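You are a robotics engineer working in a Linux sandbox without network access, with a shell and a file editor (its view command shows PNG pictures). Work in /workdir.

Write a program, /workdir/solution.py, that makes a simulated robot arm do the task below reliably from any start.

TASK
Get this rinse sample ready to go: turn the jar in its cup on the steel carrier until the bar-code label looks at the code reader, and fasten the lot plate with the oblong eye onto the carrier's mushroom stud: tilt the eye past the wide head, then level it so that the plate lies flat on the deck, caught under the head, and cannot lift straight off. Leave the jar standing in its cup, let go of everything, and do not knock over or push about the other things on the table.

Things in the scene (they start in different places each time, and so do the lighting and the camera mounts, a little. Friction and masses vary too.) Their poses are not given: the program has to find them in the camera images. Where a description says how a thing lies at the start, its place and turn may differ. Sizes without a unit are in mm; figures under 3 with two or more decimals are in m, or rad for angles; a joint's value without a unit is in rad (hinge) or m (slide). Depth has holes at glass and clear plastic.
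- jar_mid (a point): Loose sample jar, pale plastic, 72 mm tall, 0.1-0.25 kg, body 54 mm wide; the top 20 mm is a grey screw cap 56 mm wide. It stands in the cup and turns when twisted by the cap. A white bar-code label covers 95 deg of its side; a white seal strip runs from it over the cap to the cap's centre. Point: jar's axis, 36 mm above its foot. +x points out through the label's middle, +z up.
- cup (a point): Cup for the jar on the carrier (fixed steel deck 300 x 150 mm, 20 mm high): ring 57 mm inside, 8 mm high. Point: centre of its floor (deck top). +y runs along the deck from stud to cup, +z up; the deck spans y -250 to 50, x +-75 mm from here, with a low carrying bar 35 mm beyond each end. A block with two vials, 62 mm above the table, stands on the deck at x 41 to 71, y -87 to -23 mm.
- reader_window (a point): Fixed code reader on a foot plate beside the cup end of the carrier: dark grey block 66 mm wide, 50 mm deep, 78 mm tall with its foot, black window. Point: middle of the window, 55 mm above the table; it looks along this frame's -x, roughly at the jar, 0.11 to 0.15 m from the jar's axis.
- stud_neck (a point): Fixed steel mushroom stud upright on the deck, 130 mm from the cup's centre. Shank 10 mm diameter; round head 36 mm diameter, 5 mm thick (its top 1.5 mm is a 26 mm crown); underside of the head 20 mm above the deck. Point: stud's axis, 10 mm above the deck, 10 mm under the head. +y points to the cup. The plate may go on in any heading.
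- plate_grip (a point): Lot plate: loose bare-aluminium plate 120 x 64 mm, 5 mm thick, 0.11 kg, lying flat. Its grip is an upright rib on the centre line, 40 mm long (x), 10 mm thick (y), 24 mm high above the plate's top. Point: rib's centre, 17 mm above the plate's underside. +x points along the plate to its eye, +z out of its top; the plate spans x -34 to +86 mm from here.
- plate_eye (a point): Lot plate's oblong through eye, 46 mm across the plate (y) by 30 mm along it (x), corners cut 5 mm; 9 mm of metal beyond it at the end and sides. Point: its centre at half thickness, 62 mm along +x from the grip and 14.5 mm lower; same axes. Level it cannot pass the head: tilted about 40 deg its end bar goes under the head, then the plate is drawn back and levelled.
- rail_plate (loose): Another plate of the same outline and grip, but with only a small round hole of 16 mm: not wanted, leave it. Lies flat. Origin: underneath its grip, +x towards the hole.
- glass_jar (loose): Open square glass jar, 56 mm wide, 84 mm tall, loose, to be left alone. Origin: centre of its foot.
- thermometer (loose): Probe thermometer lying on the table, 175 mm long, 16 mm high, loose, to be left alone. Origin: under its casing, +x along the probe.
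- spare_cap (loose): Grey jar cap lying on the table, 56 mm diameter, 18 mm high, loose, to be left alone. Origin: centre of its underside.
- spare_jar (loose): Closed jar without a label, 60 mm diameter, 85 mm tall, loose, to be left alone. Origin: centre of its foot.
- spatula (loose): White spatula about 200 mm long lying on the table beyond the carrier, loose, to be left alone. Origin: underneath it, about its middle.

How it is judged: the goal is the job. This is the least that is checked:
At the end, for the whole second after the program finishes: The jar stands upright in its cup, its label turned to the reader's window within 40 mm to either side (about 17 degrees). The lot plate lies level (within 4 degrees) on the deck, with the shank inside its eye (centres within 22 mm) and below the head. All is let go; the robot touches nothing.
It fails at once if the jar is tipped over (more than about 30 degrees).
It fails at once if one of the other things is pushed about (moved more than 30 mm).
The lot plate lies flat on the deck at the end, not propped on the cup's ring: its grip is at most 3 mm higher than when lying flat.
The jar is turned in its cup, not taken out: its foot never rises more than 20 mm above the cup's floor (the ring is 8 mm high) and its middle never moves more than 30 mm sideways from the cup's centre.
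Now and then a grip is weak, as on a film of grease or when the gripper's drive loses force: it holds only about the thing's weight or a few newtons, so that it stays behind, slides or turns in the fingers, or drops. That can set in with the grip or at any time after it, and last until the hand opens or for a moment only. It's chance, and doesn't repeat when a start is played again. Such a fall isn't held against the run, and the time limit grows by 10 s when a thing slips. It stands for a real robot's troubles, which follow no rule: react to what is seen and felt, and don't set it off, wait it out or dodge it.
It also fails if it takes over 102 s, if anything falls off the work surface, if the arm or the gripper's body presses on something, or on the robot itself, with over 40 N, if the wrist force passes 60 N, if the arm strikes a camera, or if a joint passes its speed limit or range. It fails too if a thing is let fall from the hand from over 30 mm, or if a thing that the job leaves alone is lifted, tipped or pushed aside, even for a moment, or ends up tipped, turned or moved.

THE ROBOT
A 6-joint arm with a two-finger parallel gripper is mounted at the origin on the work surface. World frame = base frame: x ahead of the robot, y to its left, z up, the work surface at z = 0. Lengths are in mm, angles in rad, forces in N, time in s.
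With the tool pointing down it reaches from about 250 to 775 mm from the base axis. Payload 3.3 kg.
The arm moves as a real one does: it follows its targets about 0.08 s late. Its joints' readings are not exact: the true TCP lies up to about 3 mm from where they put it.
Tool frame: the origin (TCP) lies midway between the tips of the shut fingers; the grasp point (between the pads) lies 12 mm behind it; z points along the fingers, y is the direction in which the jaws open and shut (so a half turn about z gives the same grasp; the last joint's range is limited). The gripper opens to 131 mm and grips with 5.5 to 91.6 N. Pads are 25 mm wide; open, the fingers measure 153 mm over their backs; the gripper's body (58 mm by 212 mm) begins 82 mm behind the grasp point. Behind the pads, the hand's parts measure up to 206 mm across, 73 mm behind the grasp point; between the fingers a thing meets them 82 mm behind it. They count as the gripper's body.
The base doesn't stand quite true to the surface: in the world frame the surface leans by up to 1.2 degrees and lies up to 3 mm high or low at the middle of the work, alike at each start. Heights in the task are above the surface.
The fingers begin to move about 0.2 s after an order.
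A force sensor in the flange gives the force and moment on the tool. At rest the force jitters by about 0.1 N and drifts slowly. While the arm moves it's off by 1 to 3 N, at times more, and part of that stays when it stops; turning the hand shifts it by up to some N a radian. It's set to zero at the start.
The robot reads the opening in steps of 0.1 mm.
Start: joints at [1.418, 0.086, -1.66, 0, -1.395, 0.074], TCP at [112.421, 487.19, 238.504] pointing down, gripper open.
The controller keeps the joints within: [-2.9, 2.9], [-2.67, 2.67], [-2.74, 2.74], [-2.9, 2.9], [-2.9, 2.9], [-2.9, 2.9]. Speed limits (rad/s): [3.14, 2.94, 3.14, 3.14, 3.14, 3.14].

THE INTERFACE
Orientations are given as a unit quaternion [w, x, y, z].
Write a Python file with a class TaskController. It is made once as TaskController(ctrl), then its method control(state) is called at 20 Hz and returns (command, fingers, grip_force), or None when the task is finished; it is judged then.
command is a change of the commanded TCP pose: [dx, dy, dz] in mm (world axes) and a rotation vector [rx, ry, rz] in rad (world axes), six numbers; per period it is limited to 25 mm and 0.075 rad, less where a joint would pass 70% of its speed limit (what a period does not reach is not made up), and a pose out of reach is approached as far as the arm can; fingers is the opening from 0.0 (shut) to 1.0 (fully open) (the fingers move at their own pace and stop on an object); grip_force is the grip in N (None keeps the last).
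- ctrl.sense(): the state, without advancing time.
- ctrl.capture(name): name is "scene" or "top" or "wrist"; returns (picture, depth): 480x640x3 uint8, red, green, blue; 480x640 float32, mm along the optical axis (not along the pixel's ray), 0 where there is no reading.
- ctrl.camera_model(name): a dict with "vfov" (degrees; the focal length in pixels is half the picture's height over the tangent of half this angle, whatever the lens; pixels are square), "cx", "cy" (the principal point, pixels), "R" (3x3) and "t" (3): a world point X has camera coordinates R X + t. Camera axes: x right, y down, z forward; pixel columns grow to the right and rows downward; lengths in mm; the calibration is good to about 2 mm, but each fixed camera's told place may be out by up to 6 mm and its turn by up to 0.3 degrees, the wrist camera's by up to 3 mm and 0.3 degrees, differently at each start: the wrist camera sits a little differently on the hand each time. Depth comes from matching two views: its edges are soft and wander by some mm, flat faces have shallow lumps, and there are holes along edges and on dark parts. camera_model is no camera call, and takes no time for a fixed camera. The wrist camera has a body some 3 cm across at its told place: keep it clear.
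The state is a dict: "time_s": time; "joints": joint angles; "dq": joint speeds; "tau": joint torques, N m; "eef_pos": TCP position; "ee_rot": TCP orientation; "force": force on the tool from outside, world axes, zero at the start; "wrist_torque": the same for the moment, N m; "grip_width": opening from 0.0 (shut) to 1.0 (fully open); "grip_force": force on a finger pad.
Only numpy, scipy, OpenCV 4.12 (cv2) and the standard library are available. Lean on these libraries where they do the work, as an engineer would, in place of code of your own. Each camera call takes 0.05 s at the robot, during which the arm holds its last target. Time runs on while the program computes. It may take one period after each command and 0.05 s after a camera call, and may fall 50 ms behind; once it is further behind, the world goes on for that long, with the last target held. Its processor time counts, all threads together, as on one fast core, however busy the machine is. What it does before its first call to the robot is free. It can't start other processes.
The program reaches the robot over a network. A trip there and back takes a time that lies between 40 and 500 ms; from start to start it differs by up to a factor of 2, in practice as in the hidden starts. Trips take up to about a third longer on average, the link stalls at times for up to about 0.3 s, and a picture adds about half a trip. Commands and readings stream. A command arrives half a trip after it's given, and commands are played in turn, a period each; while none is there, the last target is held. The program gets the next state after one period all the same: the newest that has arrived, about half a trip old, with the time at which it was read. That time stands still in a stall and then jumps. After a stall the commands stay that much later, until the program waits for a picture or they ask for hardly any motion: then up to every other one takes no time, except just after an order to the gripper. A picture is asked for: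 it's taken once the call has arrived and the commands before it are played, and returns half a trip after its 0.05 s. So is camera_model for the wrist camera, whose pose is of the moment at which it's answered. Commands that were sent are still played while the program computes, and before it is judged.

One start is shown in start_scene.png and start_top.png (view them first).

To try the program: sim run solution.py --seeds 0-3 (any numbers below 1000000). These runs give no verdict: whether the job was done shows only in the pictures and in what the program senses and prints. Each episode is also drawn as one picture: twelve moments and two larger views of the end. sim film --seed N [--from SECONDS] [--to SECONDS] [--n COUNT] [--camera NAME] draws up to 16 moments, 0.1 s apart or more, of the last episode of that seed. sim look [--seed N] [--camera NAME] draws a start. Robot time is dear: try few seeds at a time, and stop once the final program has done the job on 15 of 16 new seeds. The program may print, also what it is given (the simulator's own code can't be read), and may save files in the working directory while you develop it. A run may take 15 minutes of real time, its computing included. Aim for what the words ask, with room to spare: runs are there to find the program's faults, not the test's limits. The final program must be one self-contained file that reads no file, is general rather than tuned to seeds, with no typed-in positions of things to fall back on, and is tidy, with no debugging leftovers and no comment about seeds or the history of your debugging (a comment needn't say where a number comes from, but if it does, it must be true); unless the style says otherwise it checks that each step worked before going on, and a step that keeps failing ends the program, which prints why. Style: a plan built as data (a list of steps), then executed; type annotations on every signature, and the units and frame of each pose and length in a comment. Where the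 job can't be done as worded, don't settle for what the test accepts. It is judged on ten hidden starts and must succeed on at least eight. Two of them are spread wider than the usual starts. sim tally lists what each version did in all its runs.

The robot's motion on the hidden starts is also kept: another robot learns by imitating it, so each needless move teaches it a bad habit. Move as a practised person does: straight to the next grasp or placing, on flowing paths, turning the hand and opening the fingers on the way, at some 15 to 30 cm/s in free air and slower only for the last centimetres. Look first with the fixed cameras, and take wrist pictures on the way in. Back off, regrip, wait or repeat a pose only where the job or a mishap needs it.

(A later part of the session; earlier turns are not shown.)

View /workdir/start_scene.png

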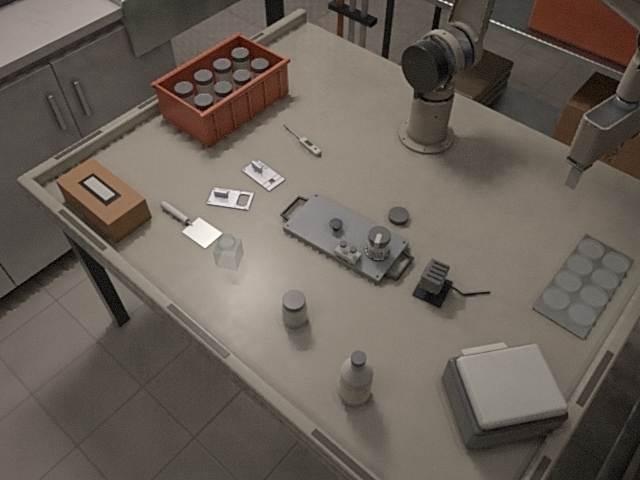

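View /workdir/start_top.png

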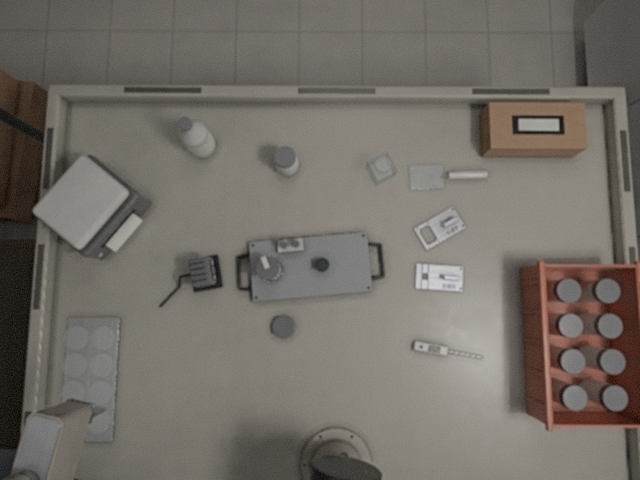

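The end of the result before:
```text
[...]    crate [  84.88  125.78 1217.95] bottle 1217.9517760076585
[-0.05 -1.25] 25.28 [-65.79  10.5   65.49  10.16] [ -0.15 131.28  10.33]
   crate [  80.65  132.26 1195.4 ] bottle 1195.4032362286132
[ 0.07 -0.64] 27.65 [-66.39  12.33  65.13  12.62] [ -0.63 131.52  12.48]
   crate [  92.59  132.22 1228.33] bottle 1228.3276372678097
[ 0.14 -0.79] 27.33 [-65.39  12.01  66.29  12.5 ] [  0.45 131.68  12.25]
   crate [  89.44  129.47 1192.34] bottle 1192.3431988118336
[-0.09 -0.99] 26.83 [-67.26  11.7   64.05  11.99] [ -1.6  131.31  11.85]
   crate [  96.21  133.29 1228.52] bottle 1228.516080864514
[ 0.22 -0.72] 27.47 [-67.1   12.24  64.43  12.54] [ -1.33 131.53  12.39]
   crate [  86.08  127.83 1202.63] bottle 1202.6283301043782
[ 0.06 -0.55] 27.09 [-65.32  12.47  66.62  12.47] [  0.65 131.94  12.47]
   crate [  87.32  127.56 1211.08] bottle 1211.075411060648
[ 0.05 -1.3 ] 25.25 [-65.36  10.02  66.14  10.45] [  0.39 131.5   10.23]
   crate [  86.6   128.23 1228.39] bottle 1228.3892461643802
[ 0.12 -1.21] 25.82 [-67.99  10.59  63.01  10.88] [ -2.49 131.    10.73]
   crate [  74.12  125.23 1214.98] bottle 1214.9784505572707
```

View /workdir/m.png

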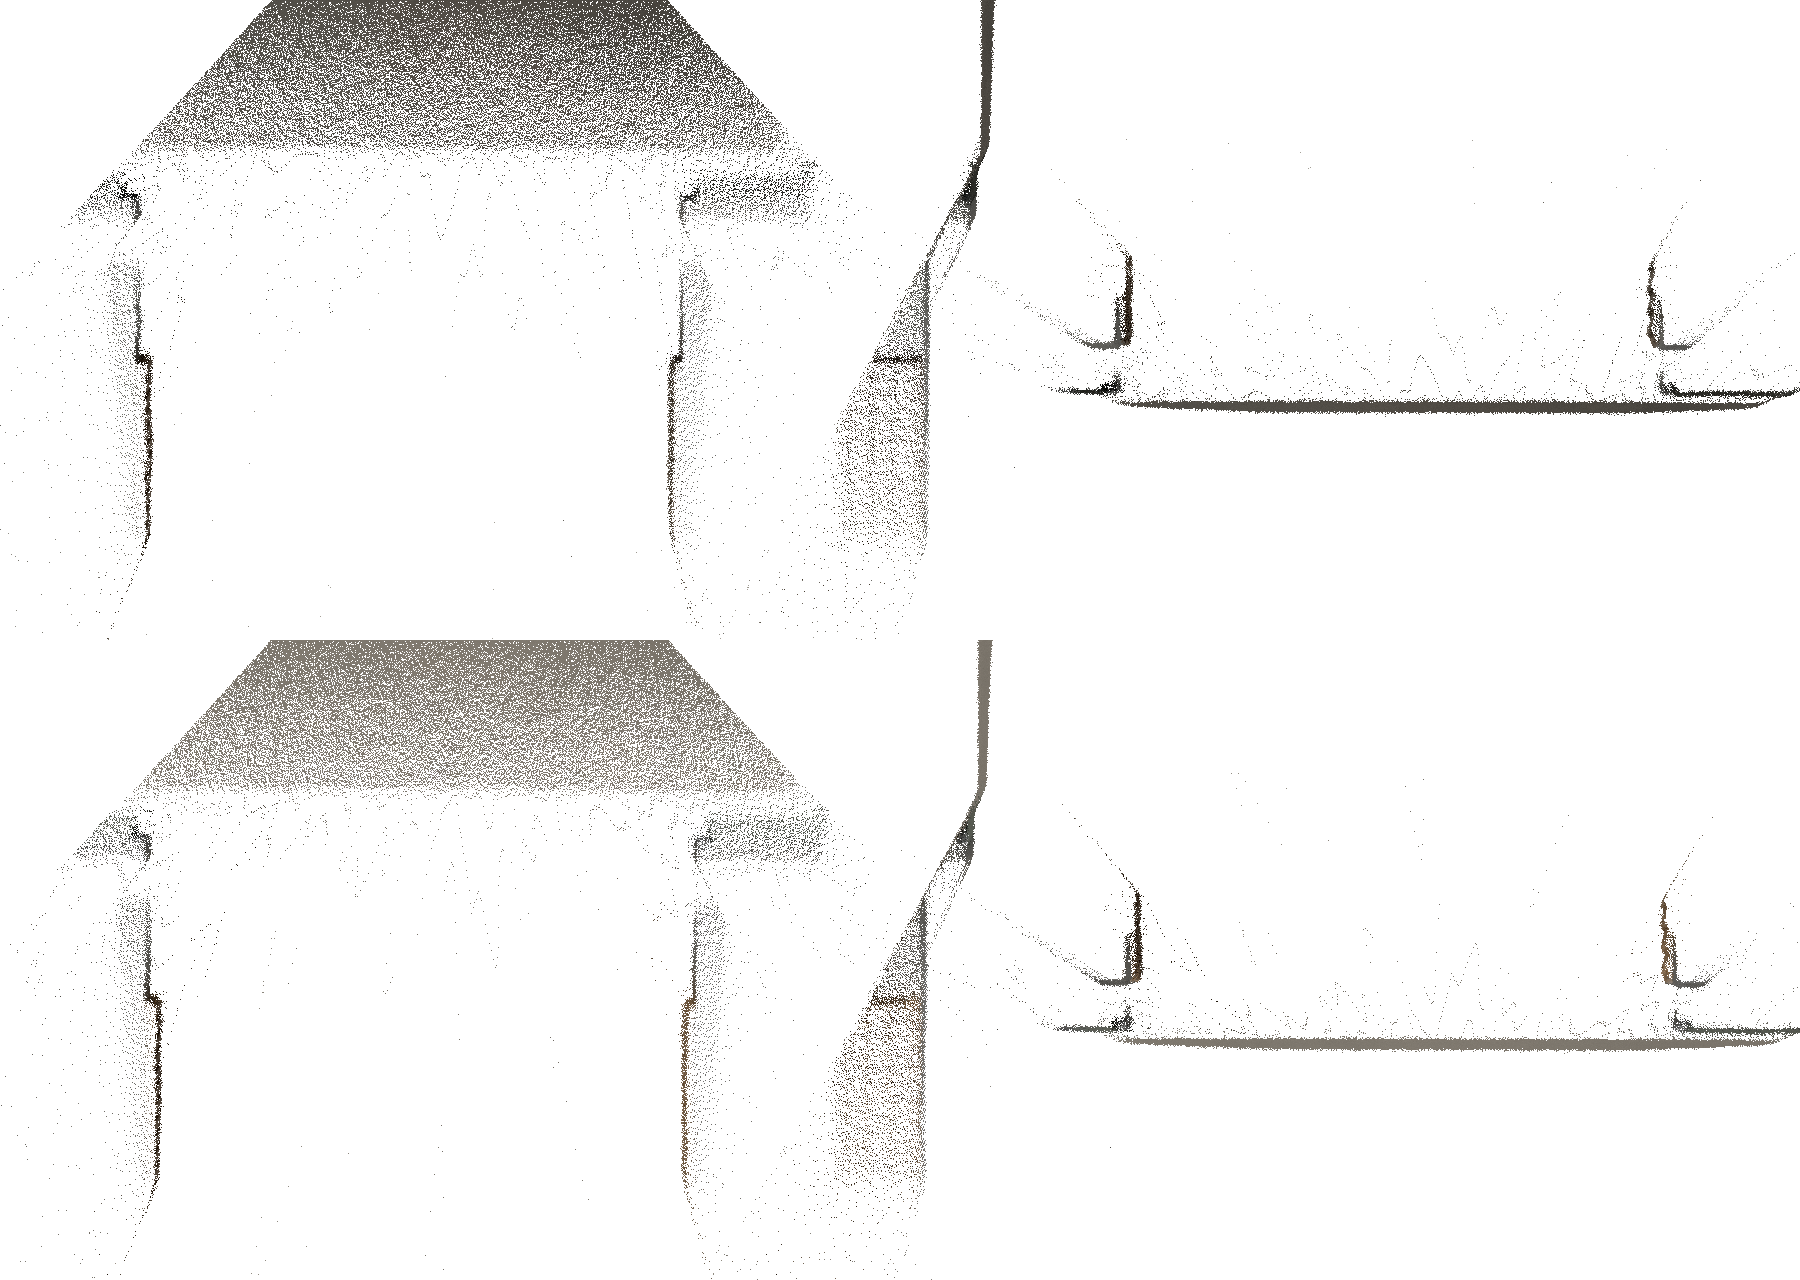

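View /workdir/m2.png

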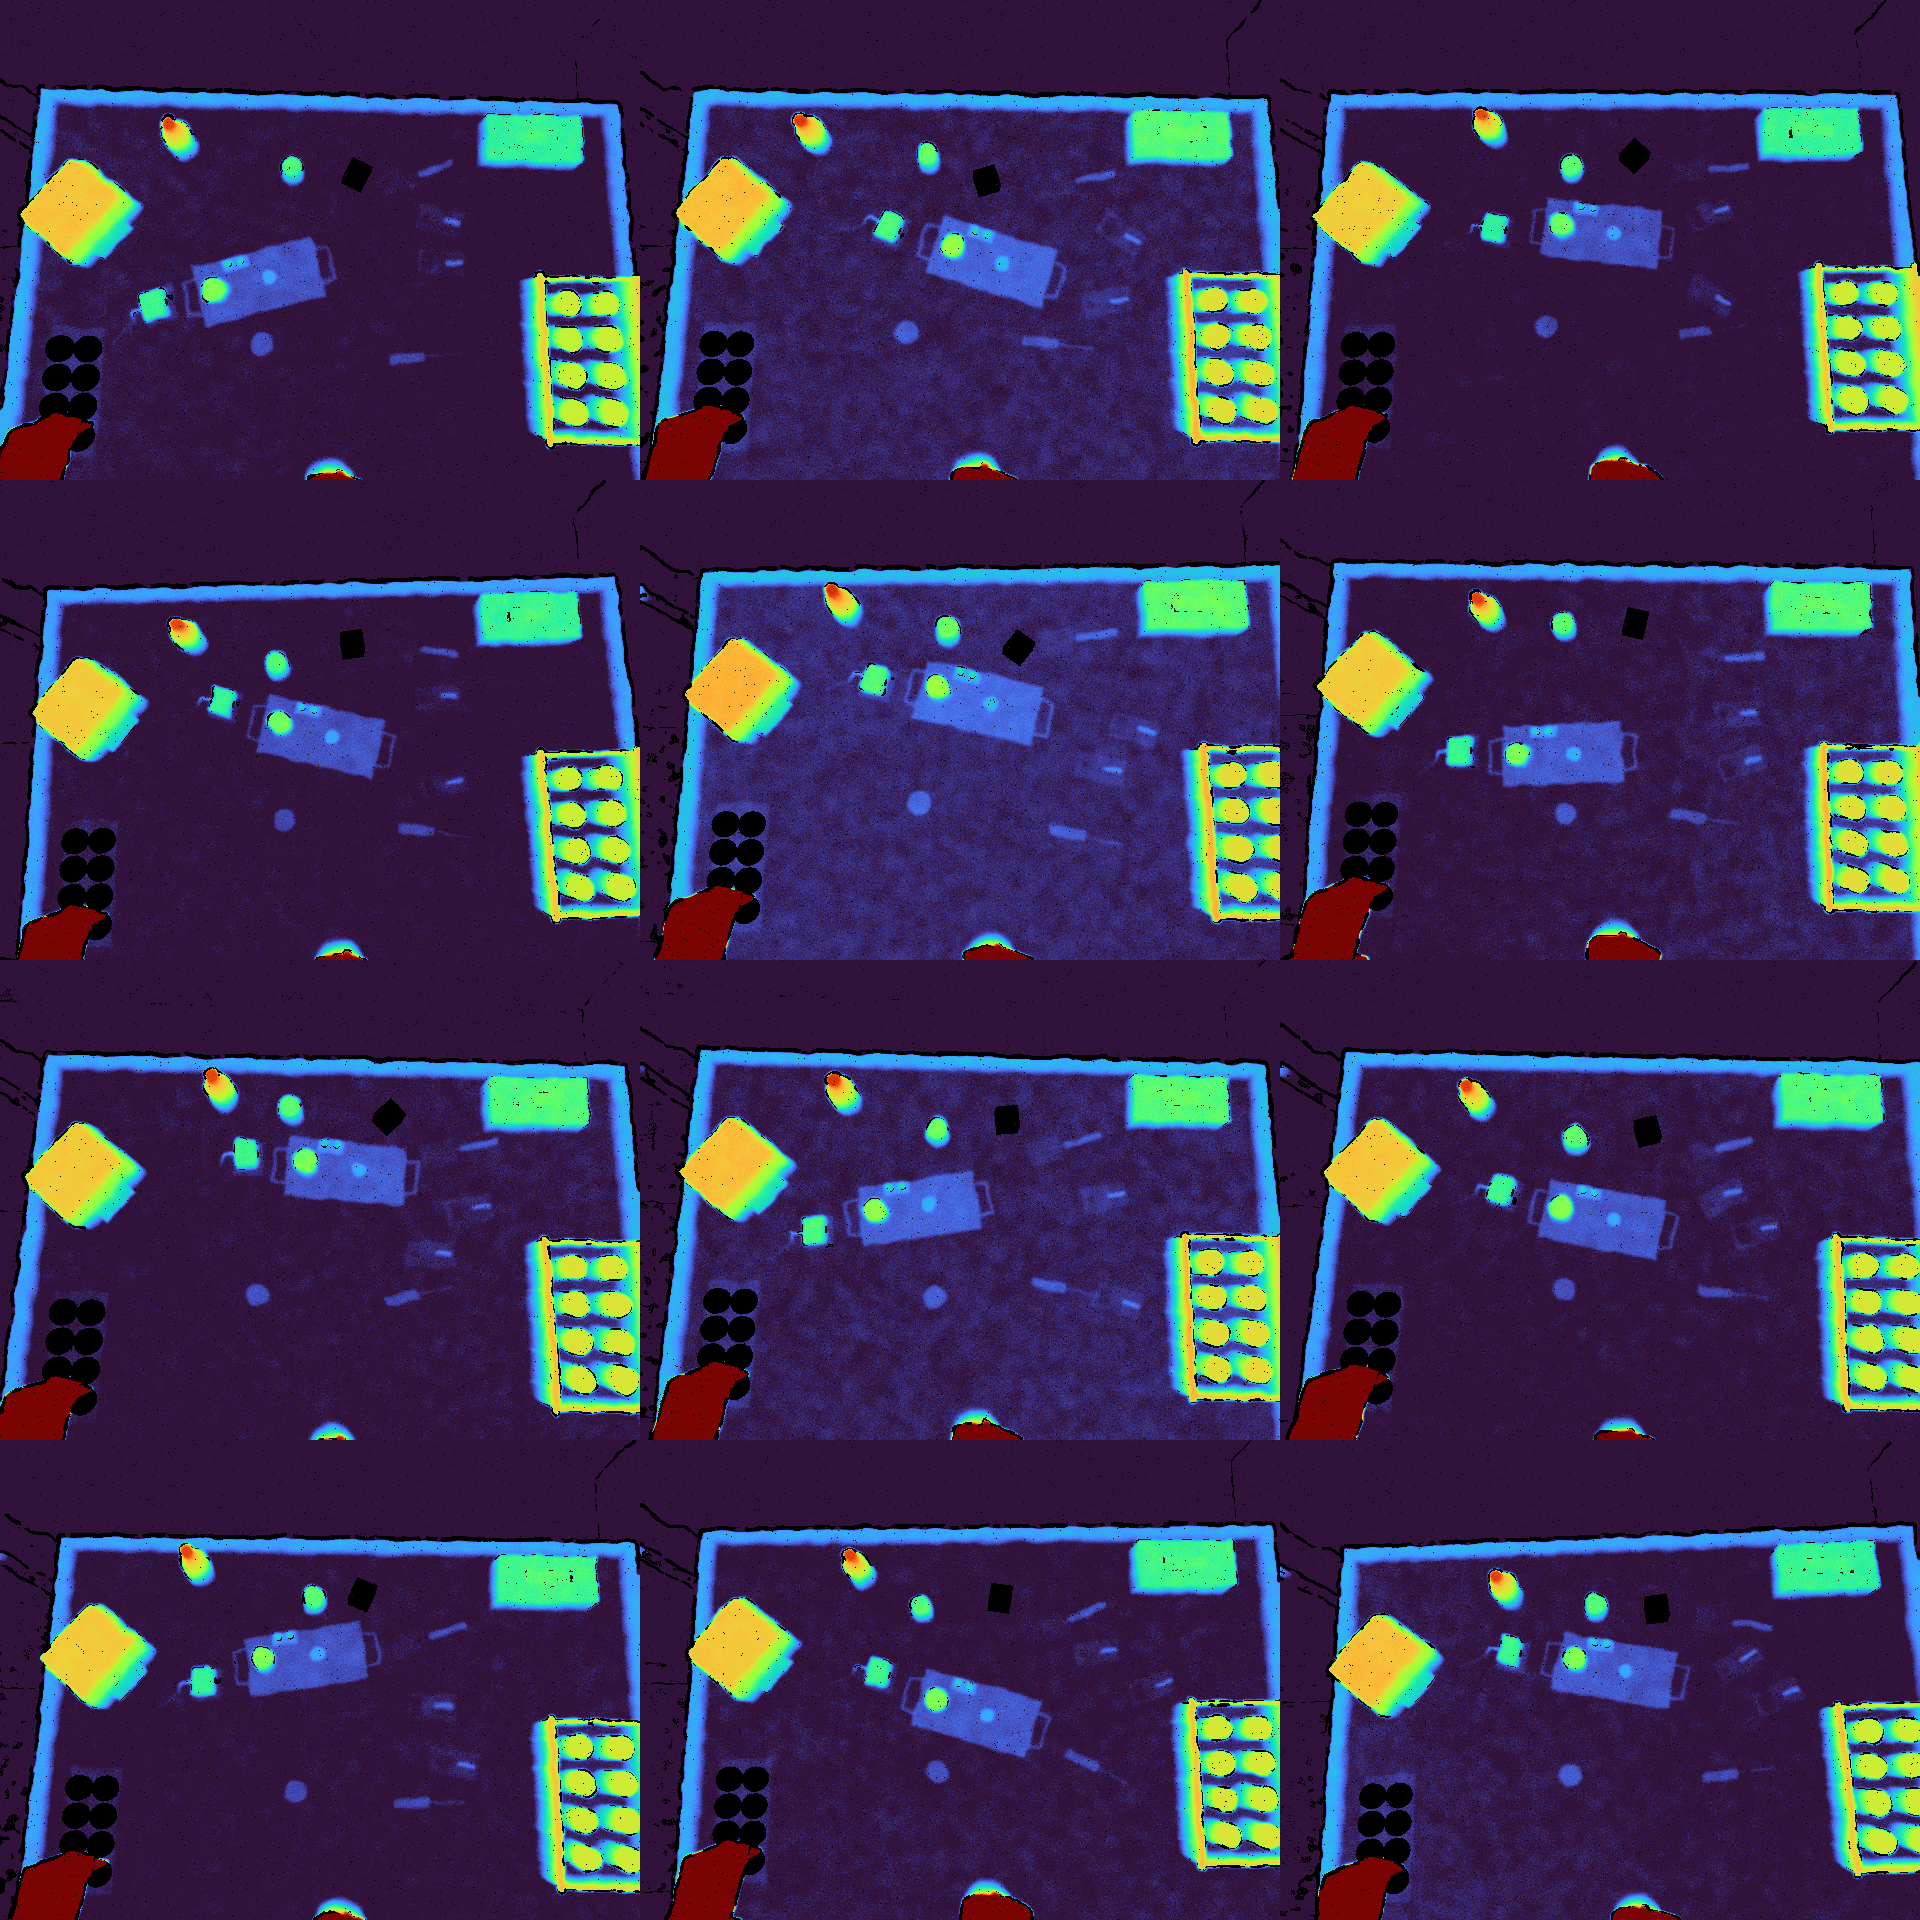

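```bash
cd /workdir; mkdir -p src; cat > src/a_base.py <<'E'
"""Turn the sample jar's label to the code reader and hook the lot plate on the stud.

Units: mm, rad, N and s throughout.  Frames:
  world  the robot's base frame, in which the interface speaks.
  table  the world, leaned and shifted so that z = 0 is the work surface.
         Every point and pose is in this frame unless its comment names another.
  hand   origin at the TCP, x towards the wrist camera, z up the fingers.
  plate  origin at the grip rib's centre, x towards the eye, z out of the top.
  stud   origin on the deck on the stud's axis, x towards the cup, z up.
A Pose is a 4x4 matrix.  Coords are a pose as [x, y, z, yaw, pitch, roll]; their
yaw is not wrapped, so it tells the last joint's turn; positive pitch is nose down.
"""
from __future__ import annotations

from collections.abc import Callable, Iterator, Sequence
from typing import Any, NamedTuple

import cv2
import numpy as np
from scipy import ndimage
from scipy.optimize import least_squares
from scipy.spatial.transform import Rotation

Array = np.ndarray
Pose = np.ndarray
Coords = np.ndarray
Command = tuple[Array, float, float]
Motion = Iterator[Command]

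# The things (mm).
DECK_SIZE = (150.0, 300.0)
DECK_HEIGHT = 20.0          # above the table
CAP_TOP = 92.0              # above the table
CAP_RADIUS = 28.0
READER_HEIGHT = 78.0        # above the table
READER_HALF_DEPTH = 25.0
STUD_TO_CUP = 130.0
HEAD_RADIUS = 18.0
HEAD_UNDERSIDE = 20.0       # stud frame z
HEAD_RIM = 23.5             # stud frame z
HEAD_TOP = 25.0             # stud frame z
RIB_TOP = 12.0              # plate frame z
PLATE_TOP = -12.0           # plate frame z
PLATE_BOTTOM = -17.0        # plate frame z
EYE_CENTRE = np.array([62.0, 0.0, -14.5])       # plate frame
EYE_LIP = np.array([77.0, 0.0, PLATE_BOTTOM])   # plate frame: the end bar's inner lower edge
PLATE_OUTLINE = np.array([(-34, -32), (86, -32), (86, 32), (-34, 32)], float)  # plate frame x, y
EYE_OUTLINE = np.array([(47, -18), (47, 18), (52, 23), (72, 23),               # plate frame x, y
                        (77, 18), (77, -18), (72, -23), (52, -23)], float)

# The robot.
PERIOD = 0.05               # s
FULL_OPENING = 131.0        # mm
TOOL_IN_HAND = np.diag([1.0, -1.0, -1.0, 1.0])  # pose of the tool frame; its own inverse
FINGER_SIDE = 12.5          # mm, hand frame x of the finger faces turned to the camera
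PAD_END = 50.0              # mm, hand frame z of the pads' upper ends
WRIST_RANGE = 2.8           # rad, the part of the last joint's range that is used


class StepFailed(Exception):
    """A step's check found that it has not worked."""


# ---------------------------------------------------------------- geometry

def make_pose(rotation: Array, position: Sequence[float] | Array) -> Pose:
    pose = np.eye(4)
    pose[:3, :3], pose[:3, 3] = rotation, position
    return pose


def pose_of(x: float = 0.0, y: float = 0.0, z: float = 0.0,
            yaw: float = 0.0, pitch: float = 0.0, roll: float = 0.0) -> Pose:
    return make_pose(Rotation.from_euler("ZYX", [yaw, pitch, roll]).as_matrix(), (x, y, z))


def coords_of(pose: Pose, near_yaw: float = 0.0) -> Coords:
    """The pose's coords, with the yaw within half a turn of near_yaw."""
    yaw, pitch, roll = Rotation.from_matrix(pose[:3, :3]).as_euler("ZYX")
    return np.array([*pose[:3, 3], near_yaw + wrap(yaw - near_yaw), pitch, roll])


def raised(pose: Pose, height: float) -> Pose:
    """The pose moved up by height (mm along the table's z)."""
    return pose_of(z=height) @ pose


def transform(pose: Pose, points: Array) -> Array:
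    """Points (..., 3; mm) given in the pose's frame, in the pose's parent frame."""
    return points @ pose[:3, :3].T + pose[:3, 3]


def into(pose: Pose, points: Array) -> Array:
    """Points (..., 3; mm) given in the pose's parent frame, in the pose's frame."""
    return (points - pose[:3, 3]) @ pose[:3, :3]


def wrap(angle: float) -> float:
    return (angle + np.pi) % (2 * np.pi) - np.pi


def bearing(vector: Array) -> float:
    return float(np.arctan2(vector[1], vector[0]))


def tilt_of(pose: Pose) -> float:
    """Angle between the pose's z and its parent frame's z."""
    return float(np.arccos(np.clip(pose[2, 2], -1.0, 1.0)))


def flat_distance(points: Array, centre: Array) -> Array:
    """Distance (mm) in x and y alone."""
    return np.hypot(points[..., 0] - centre[0], points[..., 1] - centre[1])


def require(condition: bool | np.bool_, reason: str) -> None:
    if not condition:
        raise StepFailed(reason)


def fit_plane(points: Array, bands: Sequence[float]) -> Pose:
    """A pose, in the points' frame, whose z = 0 is the roughly level plane through most
    of them.  Outliers are shed band by band (mm to either side)."""
    design = np.column_stack([points[:, :2], np.ones(len(points))])
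    require(len(points) > 50, "a flat face is not in view")
    slope = np.array([0.0, 0.0, np.median(points[:, 2])])
    for band in bands:
        near = np.abs(points[:, 2] - design @ slope) < band
        require(near.sum() > 50, "a flat face is not in view")
        slope = np.linalg.lstsq(design[near], points[near, 2], rcond=None)[0]
    return pose_of(z=slope[2], pitch=-np.arctan(slope[0]),
                   roll=np.arctan(slope[1] / np.hypot(1.0, slope[0])))


def fit_box(points: Array) -> tuple[Array, float, float, float]:
    """Centre (x, y), width, length (mm) and the length's bearing of the box round the points."""
    centre, (a, b), degrees = cv2.minAreaRect(points[:, :2].astype(np.float32))
    return np.array(centre), min(a, b), max(a, b), np.radians(degrees + (90 if b > a else 0))


def grid(xs: Array, ys: Array, z: float) -> Array:
    """Points (len(ys), len(xs), 3; mm) on a level sheet."""
    x, y = np.meshgrid(xs, ys)
    return np.dstack([x, y, np.full(x.shape, z)])


def plate_margin(points: Array) -> Array:
    """How far (mm) points in the plate frame lie inside the lot plate's metal, in x and y."""
    x, y = points[..., 0], np.abs(points[..., 1])
    from_eye = np.abs(x - EYE_CENTRE[0])
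    outside_eye = np.maximum.reduce([from_eye - 15, y - 23, (from_eye + y - 33) / np.sqrt(2)])
    return np.minimum.reduce([x + 34, 86 - x, 32 - y, outside_eye])


# ---------------------------------------------------------------- pictures

class View:
    """A picture with its depth as points (mm) in the frame in which the camera's pose is given."""

    def __init__(self, picture: Array, depth: Array, lens: dict[str, Any], camera: Pose) -> None:
        self.picture, self.depth, self.lens, self.camera = picture, depth, lens, camera
        rows, columns = depth.shape
        self.focal = rows / 2 / np.tan(np.radians(lens["vfov"]) / 2)    # pixels
        z = np.where(depth > 0, depth, np.float32(np.nan))
        u = ((np.arange(columns) - lens["cx"]) / self.focal).astype(np.float32)
        v = ((np.arange(rows) - lens["cy"]) / self.focal).astype(np.float32)
        self.points = cv2.transform(np.dstack([z * u, z * v[:, None], z]), camera[:3])

    def sample(self, image: Array, points: Array) -> Array:
        """An image's values where the points (rows, columns, 3) appear; NaN outside it."""
        local = into(self.camera, points)
        pixels = local[..., :2] / local[..., 2:] * self.focal + (self.lens["cx"], self.lens["cy"])
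        return cv2.remap(image.astype(np.float32), pixels.astype(np.float32), None,
                         cv2.INTER_LINEAR, borderValue=(np.nan,) * 3)

    def around(self, centre: Array, radius: float) -> Array:
        """The points within radius (mm) of the upright line through centre."""
        return self.points[flat_distance(self.points, centre.astype(np.float32)) < radius]

    def heights(self) -> Array:
        """Each pixel's z (mm), despeckled; 0 where there is no reading."""
        return cv2.medianBlur(np.nan_to_num(self.points[..., 2]), 3)

    def blobs(self, mask: Array, least_pixels: int) -> list[Array]:
        """The points of each connected part of a pixel mask."""
        labels, _ = ndimage.label(mask & (self.depth > 0))
        parts = (self.points[box][labels[box] == label]
                 for label, box in enumerate(ndimage.find_objects(labels), 1))
        return [part for part in parts if len(part) >= least_pixels]


def camera_pose(model: dict[str, Any]) -> Pose:
    """A camera's told pose in the world frame."""
    return np.linalg.inv(make_pose(model["R"], model["t"]))


def opened(mask: Array, pixels: int) -> Array:
    """The mask without its parts thinner than so many pixels."""
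    kernel = cv2.getStructuringElement(cv2.MORPH_ELLIPSE, (pixels, pixels))
    return cv2.morphologyEx(mask.astype(np.uint8), cv2.MORPH_OPEN, kernel) > 0


# ---------------------------------------------------------------- the top camera's survey

def find_table(view: View) -> Pose:
    """The table frame's pose in the world, from a view in the world frame."""
    points = view.points[::4, ::4].reshape(-1, 3)
    in_reach = (flat_distance(points, np.zeros(2)) < 850) & (np.abs(points[:, 2]) < 30)
    return fit_plane(points[in_reach], (15, 8, 4, 3))


def find_carrier(view: View) -> tuple[Array, Pose]:
    """The centre of the jar cap's top, and the stud frame's pose."""
    level = opened(np.abs(view.heights() - DECK_HEIGHT) < 7, 9)
    boxes = [fit_box(blob) for blob in view.blobs(level, 1000)]
    require(len(boxes) > 0, "the carrier is not in view")
    middle, width, length, yaw = min(
        boxes, key=lambda box: np.abs(np.subtract(box[1:3], DECK_SIZE)).sum())
    deck = pose_of(*middle, yaw=yaw)
    high = into(deck, view.points[np.abs(view.points[..., 2] - CAP_TOP) < 7])
    cap = high[(np.abs(high[:, 0]) < length / 2) & (np.abs(high[:, 1]) < width / 3)]
    require(len(cap) > 100, "no jar stands on the carrier")
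    cap_centre = transform(deck, cap.mean(axis=0))
    to_cup = yaw if cap[:, 0].mean() > 0 else yaw + np.pi
    return cap_centre, pose_of(*cap_centre[:2], DECK_HEIGHT, to_cup) @ pose_of(x=-STUD_TO_CUP)


def find_window(view: View, cap: Array, stud: Pose) -> Array:
    """The middle (x, y) of the reader's window."""
    candidates = []
    for blob in view.blobs(opened(view.heights() > READER_HEIGHT - 12, 5), 200):
        middle, width, length, yaw = fit_box(blob)
        to_jar = bearing(cap[:2] - middle)
        aside = abs(wrap(to_jar + np.pi - bearing(stud[:, 0])))
        if 100 < flat_distance(middle, cap) < 230 and aside < np.pi / 2 and length < 110:
            facing = to_jar + wrap(4 * (yaw - to_jar)) / 4
            misfit = (abs(np.median(blob[:, 2]) - READER_HEIGHT) + abs(length - width - 16) / 2
                      + 15 * aside)
            window = transform(pose_of(*middle, yaw=facing), np.array([READER_HALF_DEPTH, 0, 0]))
            candidates.append((misfit, window[:2]))
    require(len(candidates) > 0, "the code reader is not in view")
    return min(candidates, key=lambda candidate: candidate[0])[1]


def find_label(view: View, cap: Array) -> float:
    """The label's bearing, from the white seal strip on the cap whose top centre is given."""
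    angles, radii = np.radians(np.arange(360)), np.arange(10.0, 24.0)
    rings = cap + radii[:, None, None] * np.column_stack(
        [np.cos(angles), np.sin(angles), np.zeros(360)])
    grey = view.sample(view.picture, rings).mean(axis=2)
    require(np.isfinite(grey).all(), "the jar's cap is not in view")
    profile = ndimage.gaussian_filter1d(grey.mean(axis=0), 4, mode="wrap") - np.median(grey)
    require(profile.max() > 8, "the seal strip is not to be seen")
    peak = angles[profile.argmax()]
    offsets = wrap(angles - peak)
    weights = np.clip(profile / profile.max() - 0.3, 0, 0.4) * (np.abs(offsets) < 0.8)
    return float(peak + np.average(offsets, weights=weights))


def find_plates(view: View) -> list[Pose]:
    """Rough poses of the plates on the table, the one with the widest eye first."""
    heights = view.heights()
    colour = cv2.GaussianBlur(view.picture.astype(np.float32), (3, 3), 0)
    blueness = (colour[..., 2] - colour[..., :2].mean(axis=2)) / (colour.mean(axis=2) + 1)
    sheet = grid(np.arange(-54, 107, 2.0), np.arange(-52, 53, 2.0), PLATE_TOP)  # plate frame
    inner = sheet[5:-5, 5:-5]
    outline = (np.abs(inner[..., 0] - 26) < 60) & (np.abs(inner[..., 1]) < 32)
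    metal, eye = plate_margin(inner) > 3, outline & (plate_margin(inner) < -3)
    found = []
    for blob in view.blobs(heights > 14, 30):
        middle, width, length, yaw = fit_box(blob)
        if not (28 < length < 62 and width < 28 and 19 < np.percentile(blob[:, 2], 90) < 36):
            continue
        matches = []
        for turn in np.radians([*range(-18, 19, 3), *range(162, 199, 3)]):
            pose = pose_of(*middle, -PLATE_BOTTOM, yaw + turn)
            where = transform(pose, sheet)
            tint = np.nan_to_num(view.sample(blueness, where))
            rise = np.nan_to_num(view.sample(heights, where))
            evidence = (np.clip((tint - np.percentile(tint, 25)) / 0.08, 0, 1)
                        + np.clip(rise / 10, -0.2, 0.6))
            scores = cv2.matchTemplate(evidence, outline.astype(np.float32), cv2.TM_CCOEFF_NORMED)
            _, score, _, (column, row) = cv2.minMaxLoc(scores)
            patch = evidence[row:row + inner.shape[0], column:column + inner.shape[1]]
            matches.append((score, patch[metal].mean() - patch[eye].mean(),
                            pose @ pose_of(2.0 * (column - 5), 2.0 * (row - 5))))
        found.append(max(matches, key=lambda match: match[0]))
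    found.sort(key=lambda match: -match[1])
    DBG('plates',[(round(a,2),round(float(b),2)) for a,b,_ in found])
    plates = [pose for score, _, pose in found if score > 0.5]
    require(len(plates) > 0, "no plate is in view")
    return plates


E
cat > t1.py <<'E'
exec(open('src/a_base.py').read())
DBG=print
import pickle,glob,time
np.set_printoptions(precision=2,suppress=True,linewidth=200)
O=[]
for fn in sorted(glob.glob('data/p*')):
    d=pickle.load(open(fn,'rb')); im,dep,m=d['top']; t=time.process_time()
    T=find_table(View(im,dep,m,camera_pose(m))); v=View(im,dep,m,np.linalg.inv(T)@camera_pose(m))
    cap,stud=find_carrier(v); w=find_window(v,cap,stud); a=find_label(v,cap); pl=find_plates(v)
    c=coords_of(pl[0],1.5)
    print(round(time.process_time()-t,2),cap,coords_of(stud)[:4],flat_distance(w,cap).round(),np.degrees(wrap(bearing(w-cap[:2])-a)).round(),c[:4],'j6',bearing(c)+.07-c[3])
    o=np.nan_to_num(v.sample(im,grid(np.arange(250,750.),np.arange(-480,420.),0))).astype(np.uint8)
    o=cv2.resize(im[...,::-1],None,fx=2,fy=2)
    def px(p):
        l=into(v.camera,np.array(p));return tuple(((l[:2]/l[2]*v.focal+(m['cx'],m['cy']))*2+.5).astype(int))
    cv2.line(o,px(cap),px(cap+[40*np.cos(a),40*np.sin(a),0]),(0,0,255)); cv2.circle(o,px([*w,78]),3,(0,255,0),-1); cv2.circle(o,px(stud[:3,3]+[0,0,25]),3,(0,255,0),-1)
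    for k,p in enumerate(pl): cv2.polylines(o,[np.array([px(transform(p,np.r_[q,-12])) for q in O_]) for O_ in (PLATE_OUTLINE,EYE_OUTLINE)[:2-min(k,1)]],True,(0,255,0) if k==0 else (0,0,255))
    O.append(o[320:740,260:1100])
cv2.imwrite('m.png',cv2.resize(np.vstack([np.hstack(O[i:i+3]) for i in range(0,12,3)]),None,fx=.79,fy=.79,interpolation=cv2.INTER_AREA))
E
python3 t1.py
```

View /workdir/m.png

```text
plates [(0.78, 0.92), (0.89, 0.27)]
0.09 [437.74 278.69  91.11] [472.41 153.39  20.     1.84] 120.0 -154.0 [ 516.02 -295.76   17.      1.48] j6 -1.9295707233240011
plates [(0.71, 1.11), (0.89, 0.12), (0.48, -0.1)]
0.11 [540.45  61.96  91.92] [505.19 -63.17  20.     1.3 ] 140.0 112.0 [ 573.37 -385.9    17.      0.97] j6 -1.4954735509242865
plates [(0.77, 1.15), (0.43, 0.11), (0.91, 0.1)]
0.11 [588.81 128.97  90.6 ] [574.25  -0.21  20.     1.46] 145.0 -34.0 [ 633.77 -274.44   17.      1.9 ] j6 -2.2351663762864487
plates [(0.79, 1.02), (0.88, 0.32), (0.5, -0.29)]
0.11 [569.41 132.25  90.64] [538.39   6.    20.     1.33] 129.0 -103.0 [ 419.56 -293.99   17.      1.73] j6 -2.270154328908789
plates [(0.79, 1.07), (0.89, 0.45)]
0.09 [626.94 123.6   91.24] [595.6   -2.56  20.     1.33] 131.0 -49.0 [ 527.33 -380.93   17.      1.29] j6 -1.8496689047299775
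plates [(0.7, 1.25), (0.88, 0.41)]
0.09 [452.19 234.9   90.47] [458.83 105.06  20.     1.62] 120.0 -95.0 [ 450.87 -342.48   17.      1.93] j6 -2.5120473226418287
plates [(0.74, 0.93), (0.9, 0.26)]
0.08 [662.56  72.42  90.14] [654.34 -57.32  20.     1.51] 122.0 -144.0 [ 570.53 -362.8    17.      1.74] j6 -2.2340578274402674
plates [(0.71, 1.11), (0.89, 0.23)]
0.09 [523.49 249.59  91.33] [547.24 121.78  20.     1.75] 133.0 -131.0 [ 313.42 -376.47   17.      1.28] j6 -2.0913867560632085
plates [(0.7, 1.29), (0.91, 0.14)]
0.08 [537.52 153.86  92.  ] [517.78  25.36  20.     1.42] 132.0 77.0 [ 512.23 -351.47   17.      1.95] j6 -2.4837207855049304
plates [(0.74, 1.03), (0.89, 0.35)]
0.09 [623.2  196.29  92.34] [647.24  68.54  20.     1.76] 134.0 78.0 [ 522.14 -248.41   17.      1.57] j6 -1.9415304356613379
plates [(0.73, 1.06), (0.9, 0.17)]
0.08 [484.99 120.28  90.97] [447.89  -4.31  20.     1.28] 137.0 -84.0 [ 531.6  -448.18   17.      1.91] j6 -2.541630850178741
plates [(0.71, 1.33), (0.9, 0.21), (0.49, 0.03)]
0.11 [612.22 130.24  91.75] [585.9    2.93  20.     1.37] 141.0 72.0 [ 523.96 -396.81   17.      1.97] j6 -2.551137599406762
```

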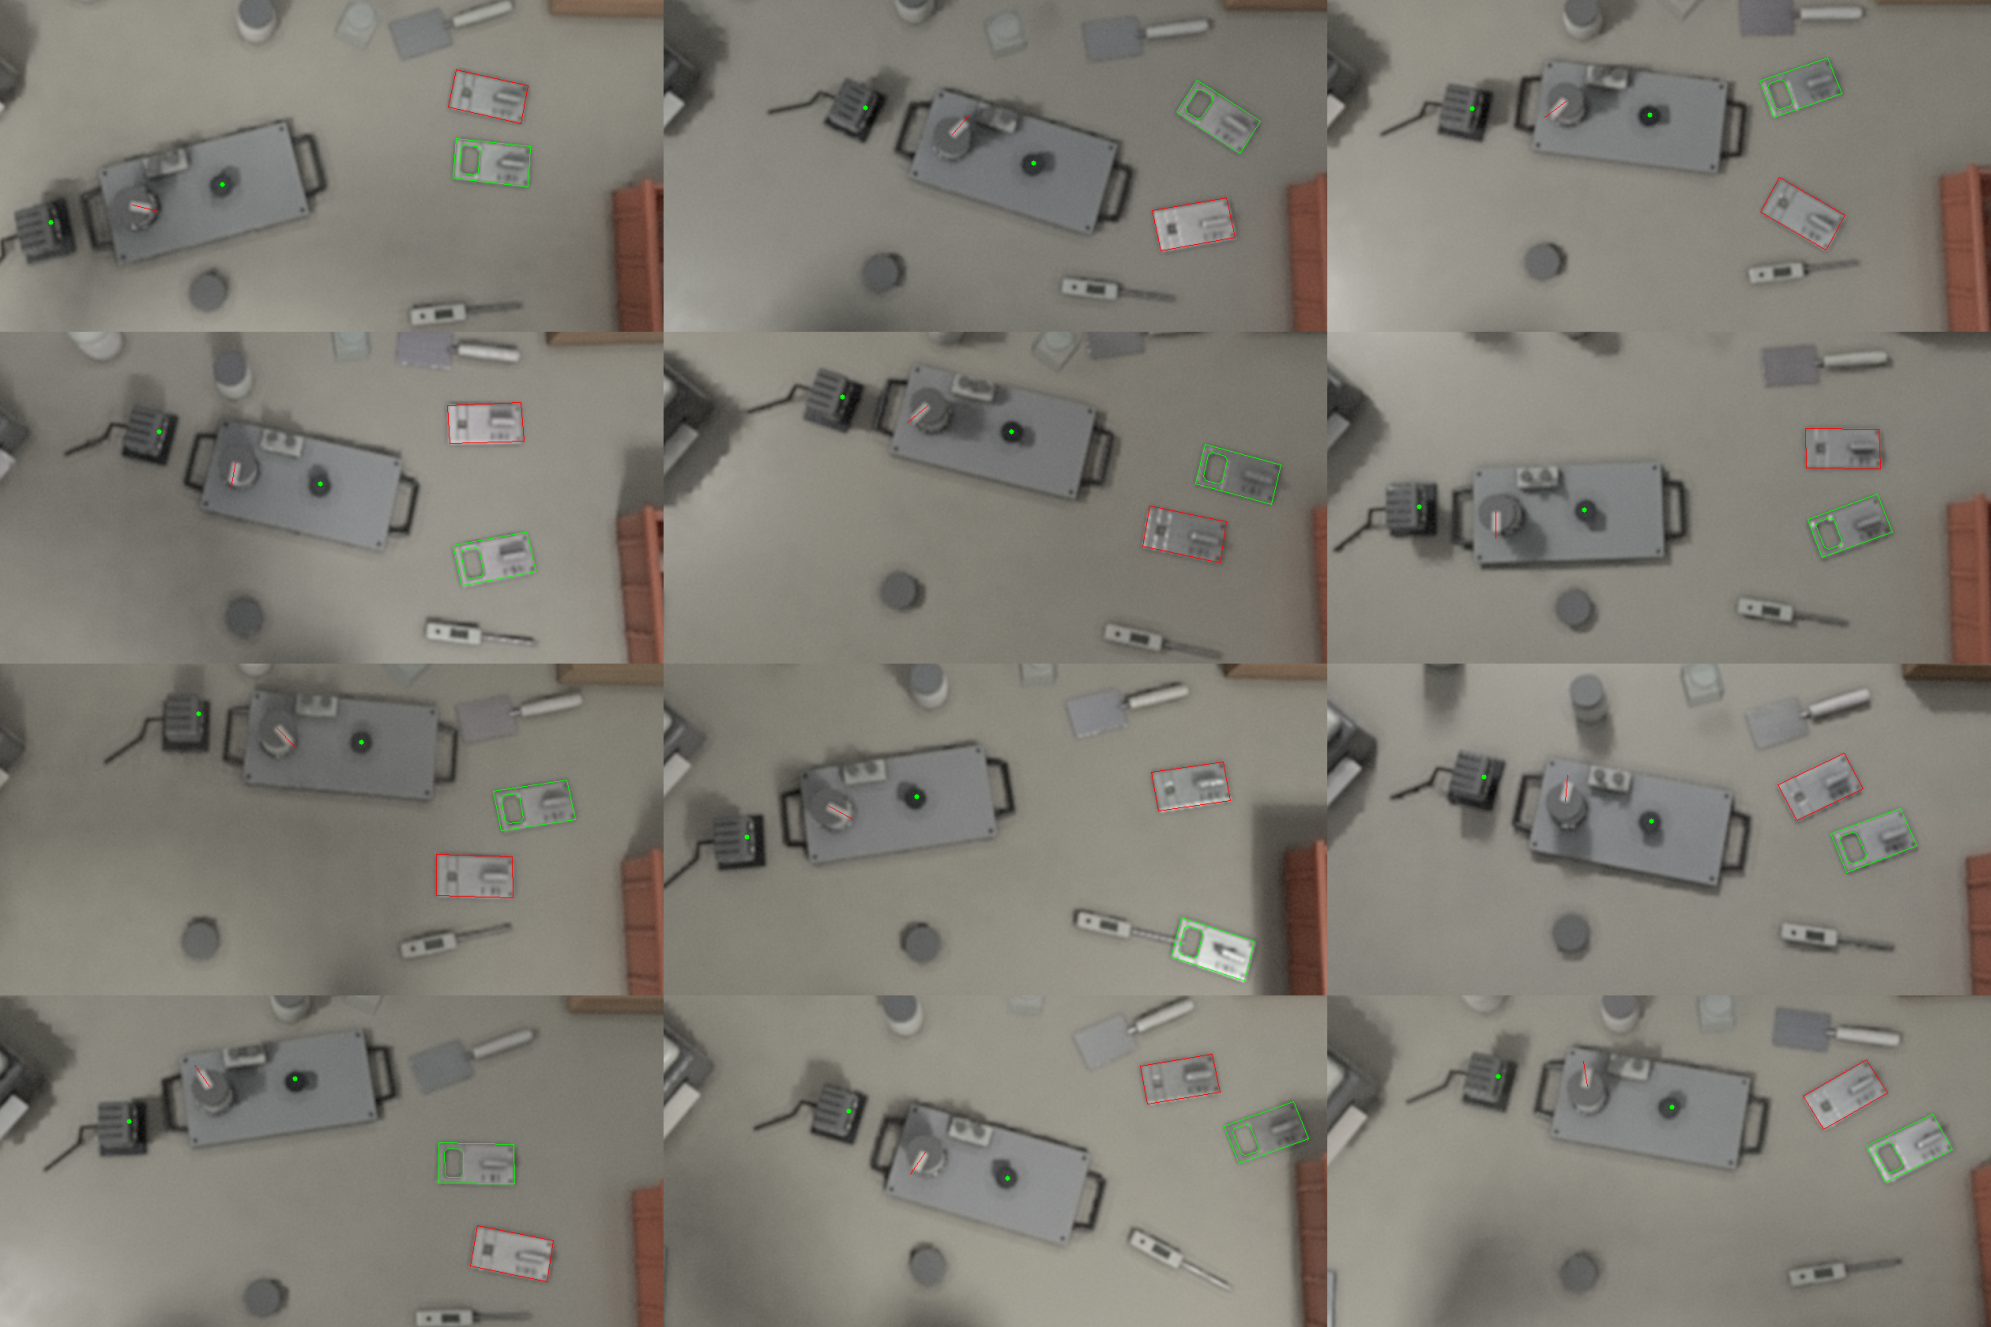

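```bash
cd /workdir; cat > geo.py <<'E'
import numpy as np
def rect(x0,x1,z0,z1):
    t=np.linspace(0,1,41);return np.vstack([np.c_[x0+(x1-x0)*t,0*t+z] for z in(z0,z1)]+[np.c_[0*t+x,z0+(z1-z0)*t] for x in(x0,x1)])
P=np.vstack([rect(0,9,0,5),rect(-50,-30,0,5)])
def sd(p,x,z0,z1):
    a=abs(p[:,0])-x;b=np.maximum(z0-p[:,1],p[:,1]-z1);return np.hypot(np.maximum(a,0),np.maximum(b,0))+np.minimum(np.maximum(a,b),0)
def clear(ax,az,th):
    c,s=np.cos(th),np.sin(th);p=np.c_[ax+P[:,0]*c+P[:,1]*s,az-P[:,0]*s+P[:,1]*c]
    return min(sd(p,5,-9,21).min(),sd(p,18,20,23.5).min(),sd(p,13,22,25).min(),p[:,1].min())
if __name__=='__main__':
  for d in range(45,-1,-5):
    print(d,np.round(max((clear(x,z,np.radians(d)),x,z) for x in np.arange(5,14,.25) for z in np.arange(6,16,.25)),2), [np.round(max((clear(x,z,np.radians(d)),x) for x in np.arange(5,14,.1)),1) for z in (10,11,12,13)])
E
python3 geo.py
cat > src/c_arm.py <<'E'
# ---------------------------------------------------------------- the arm

class Leg(NamedTuple):
    """One stretch of a path."""
    goal: Coords            # of the hand
    speed: float            # mm/s
    turn_rate: float = 1.3  # rad/s


def sample_path(start: Coords, legs: Sequence[Leg], blend: float) -> Array:
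    """Coords for each period; the ends and corners are rounded over blend seconds."""
    corners, times = [start], [0.0]
    for leg in legs:
        change = leg.goal - corners[-1]
        times.append(times[-1] + max(np.linalg.norm(change[:3]) / leg.speed,
                                     np.linalg.norm(change[3:]) / leg.turn_rate, 1e-3))
        corners.append(leg.goal)
    window = np.sin(np.linspace(0, np.pi, round(blend / PERIOD) + 1)[1:-1])
    ticks = PERIOD * np.arange(2 - len(window), np.ceil(times[-1] / PERIOD) + len(window))
    return np.column_stack([np.convolve(np.interp(ticks, times, values), window / window.sum(),
                                        "valid") for values in np.transpose(corners)])


class Arm:
    """Moves the hand in the table frame, and takes the wrist camera's pictures."""

    def __init__(self, ctrl: Any) -> None:
        self.ctrl = ctrl
        self.table = np.eye(4)          # pose of the table frame in the world
        self.lens = ctrl.camera_model("wrist")
        self.state = ctrl.sense()
        self.mount = np.linalg.inv(self.hand()) @ camera_pose(self.lens)   # in the hand frame
        self.target = coords_of(self.hand())
        self.opening = FULL_OPENING     # mm, as ordered

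    def hand(self) -> Pose:
        """The hand's pose as last read."""
        rotation = Rotation.from_quat(np.roll(self.state["ee_rot"], -1)).as_matrix()
        return np.linalg.inv(self.table) @ make_pose(rotation, self.state["eef_pos"]) @ TOOL_IN_HAND

    def gap(self) -> float:
        """The fingers' opening (mm) as last read."""
        return self.state["grip_width"] * FULL_OPENING

    def middle_yaw(self, position: Array) -> float:
        """The hand's yaw over a position with the last joint in the middle of its range."""
        now = coords_of(self.hand(), self.target[3])
        return now[3] + self.state["joints"][5] + wrap(bearing(position) - bearing(now))

    def reach(self, hand: Pose) -> Coords:
        """Coords for a hand pose, turned no further than the last joint allows."""
        middle = self.middle_yaw(hand[:3, 3])
        coords = coords_of(hand, middle)
        coords[3] = np.clip(coords[3], middle - WRIST_RANGE, middle + WRIST_RANGE)
        return coords

    def look(self) -> View:
        """A wrist picture, the arm being at rest."""
        picture, depth = self.ctrl.capture("wrist")
        self.state = self.ctrl.sense()
        self.target = coords_of(self.hand(), self.target[3])
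        return View(picture, depth, self.lens, self.hand() @ self.mount)

    def command(self, goal: Coords) -> Command:
        """The command (world axes) that moves the target on to goal."""
        old, new = self.table @ pose_of(*self.target), self.table @ pose_of(*goal)
        self.target = goal
        turn = Rotation.from_matrix(new[:3, :3] @ old[:3, :3].T).as_rotvec()
        return np.append(new[:3, 3] - old[:3, 3], turn), self.opening / FULL_OPENING, GRIP_FORCE

    def hold(self, seconds: float) -> Motion:
        for _ in range(round(seconds / PERIOD)):
            yield self.command(self.target)

    def move(self, legs: Sequence[Leg], blend: float = 0.4) -> Motion:
        for goal in sample_path(self.target, legs, blend):
            yield self.command(goal)


E
cat > src/x_probe.py <<'E'
import pickle,time
DBG=print
GRIP_FORCE=20.
class TaskController:
    def __init__(s,c): s.c=c; s.a=Arm(c); s.g=s.run(); s.L=[]; s.V=[]
    def control(s,st):
        s.a.state=st; r=next(s.g,None)
        s.L.append((st,s.a.target.copy(),coords_of(s.a.hand(),s.a.target[3]),s.a.opening))
        if r is None: pickle.dump((s.L,s.V,s.S),open('/workdir/data/w0.pkl','wb'))
        return r
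    def snap(s,n):
        yield from s.a.hold(.15); v=s.a.look(); s.V.append((n,v.picture,v.depth,v.lens,v.camera,s.a.hand())); print(n,len(s.L))
        yield from s.a.hold(.15)
    def run(s):
        a=s.a; im,dep=s.c.capture('top'); m=s.c.camera_model('top')
        a.table=find_table(View(im,dep,m,camera_pose(m))); v=View(im,dep,m,np.linalg.inv(a.table)@camera_pose(m)); a.target=coords_of(a.hand())
        cap,stud=find_carrier(v); pl=find_plates(v)[0]; s.S=(cap,stud,pl)
        for y in (2.9,1.4,-0.2):
            yield from a.move([Leg(np.r_[cap+[0,0,40],y,0,0],280)]); yield from s.snap('jar')
        g=pose_of(6,0,-8)
        yield from a.move([Leg(a.reach(raised(pl@g,120)),280),Leg(a.reach(raised(pl@g,65)),200)]); a.opening=40; yield from s.snap('plate'); yield from a.hold(.6)
        yield from a.move([Leg(a.reach(raised(pl@g,6)),80)]); yield from s.snap('plate0'); a.opening=0; yield from a.hold(1.)
        lip=lambda x,z,p: a.reach(stud@pose_of(x,0,z,0,np.radians(p))@pose_of(*-EYE_LIP)@raised(g,6))
        yield from a.move([Leg(a.reach(raised(pl@g,70)),150),Leg(lip(-35,45,22),250)]); yield from s.snap('held')
        yield from a.move([Leg(lip(-30,50,40),100)]); yield from s.snap('held')
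        yield from a.move([Leg(lip(-40,30,0),100)]); yield from s.snap('held')
E
cat src/a_base.py src/c_arm.py src/x_probe.py > probe2.py; sim run probe2.py --seeds 7
```

```text
45 [ 4.96 13.75 11.5 ] [array([ 3.6, 13.9]), array([ 4.6, 13.9]), array([ 4.5, 13.9]), array([ 3.5, 13.9])]
40 [ 5.17 13.75 11.  ] [array([ 4.2, 13.9]), array([ 5.2, 13.9]), array([ 4.2, 13.9]), array([ 3.2, 13.9])]
35 [ 4.25  9.25 11.5 ] [array([3.6, 8.7]), array([4.1, 9.1]), array([ 3.9, 13.9]), array([ 2.9, 13.9])]
30 [ 3.5 10.  12. ] [array([1.8, 6.9]), array([2.5, 7.6]), array([ 3.5, 10.1]), array([ 2.7, 13.9])]
25 [ 2.5   7.5  12.75] [array([1.8, 6.8]), array([2., 7.]), array([2.2, 7.3]), array([2.5, 8. ])]
20 [ 2.36  7.5  12.75] [array([1.9, 6.9]), array([2.1, 7.1]), array([2.3, 7.3]), array([2.3, 7.6])]
15 [ 2.5  7.5 12.5] [array([2.3, 7.3]), array([2.3, 7.3]), array([2.4, 7.4]), array([2.2, 7.9])]
10 [4.12 9.25 6.  ] [array([2.8, 7.8]), array([2.8, 7.8]), array([2.8, 7.8]), array([2.1, 8.6])]
5 [ 5.72 13.25  6.5 ] [array([3.7, 8.7]), array([3.4, 8.4]), array([3. , 8.4]), array([2. , 9.4])]
0 [ 7.5  13.75  7.5 ] [array([ 5. , 13.9]), array([ 4. , 13.9]), array([ 3. , 13.9]), array([ 2. , 13.9])]
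seed 7: ran (21.07 s, 0.08 s of it while the program computed)
  peaks (forces smoothed over 0.04 s; joint_speed as a share of its limit): {'wrist_N': 3.65, 'joint_speed': 0.55}
  printed:
    plates [(0.7, 1.25), (0.91, 0.12)]
    jar 49
    jar 85
    jar 122
    plate 176
    plate0 215
    held 278
    held 296
    held 323
seed 7 drawn, picture: /workdir/pics/film_13_7.png
1 run
```

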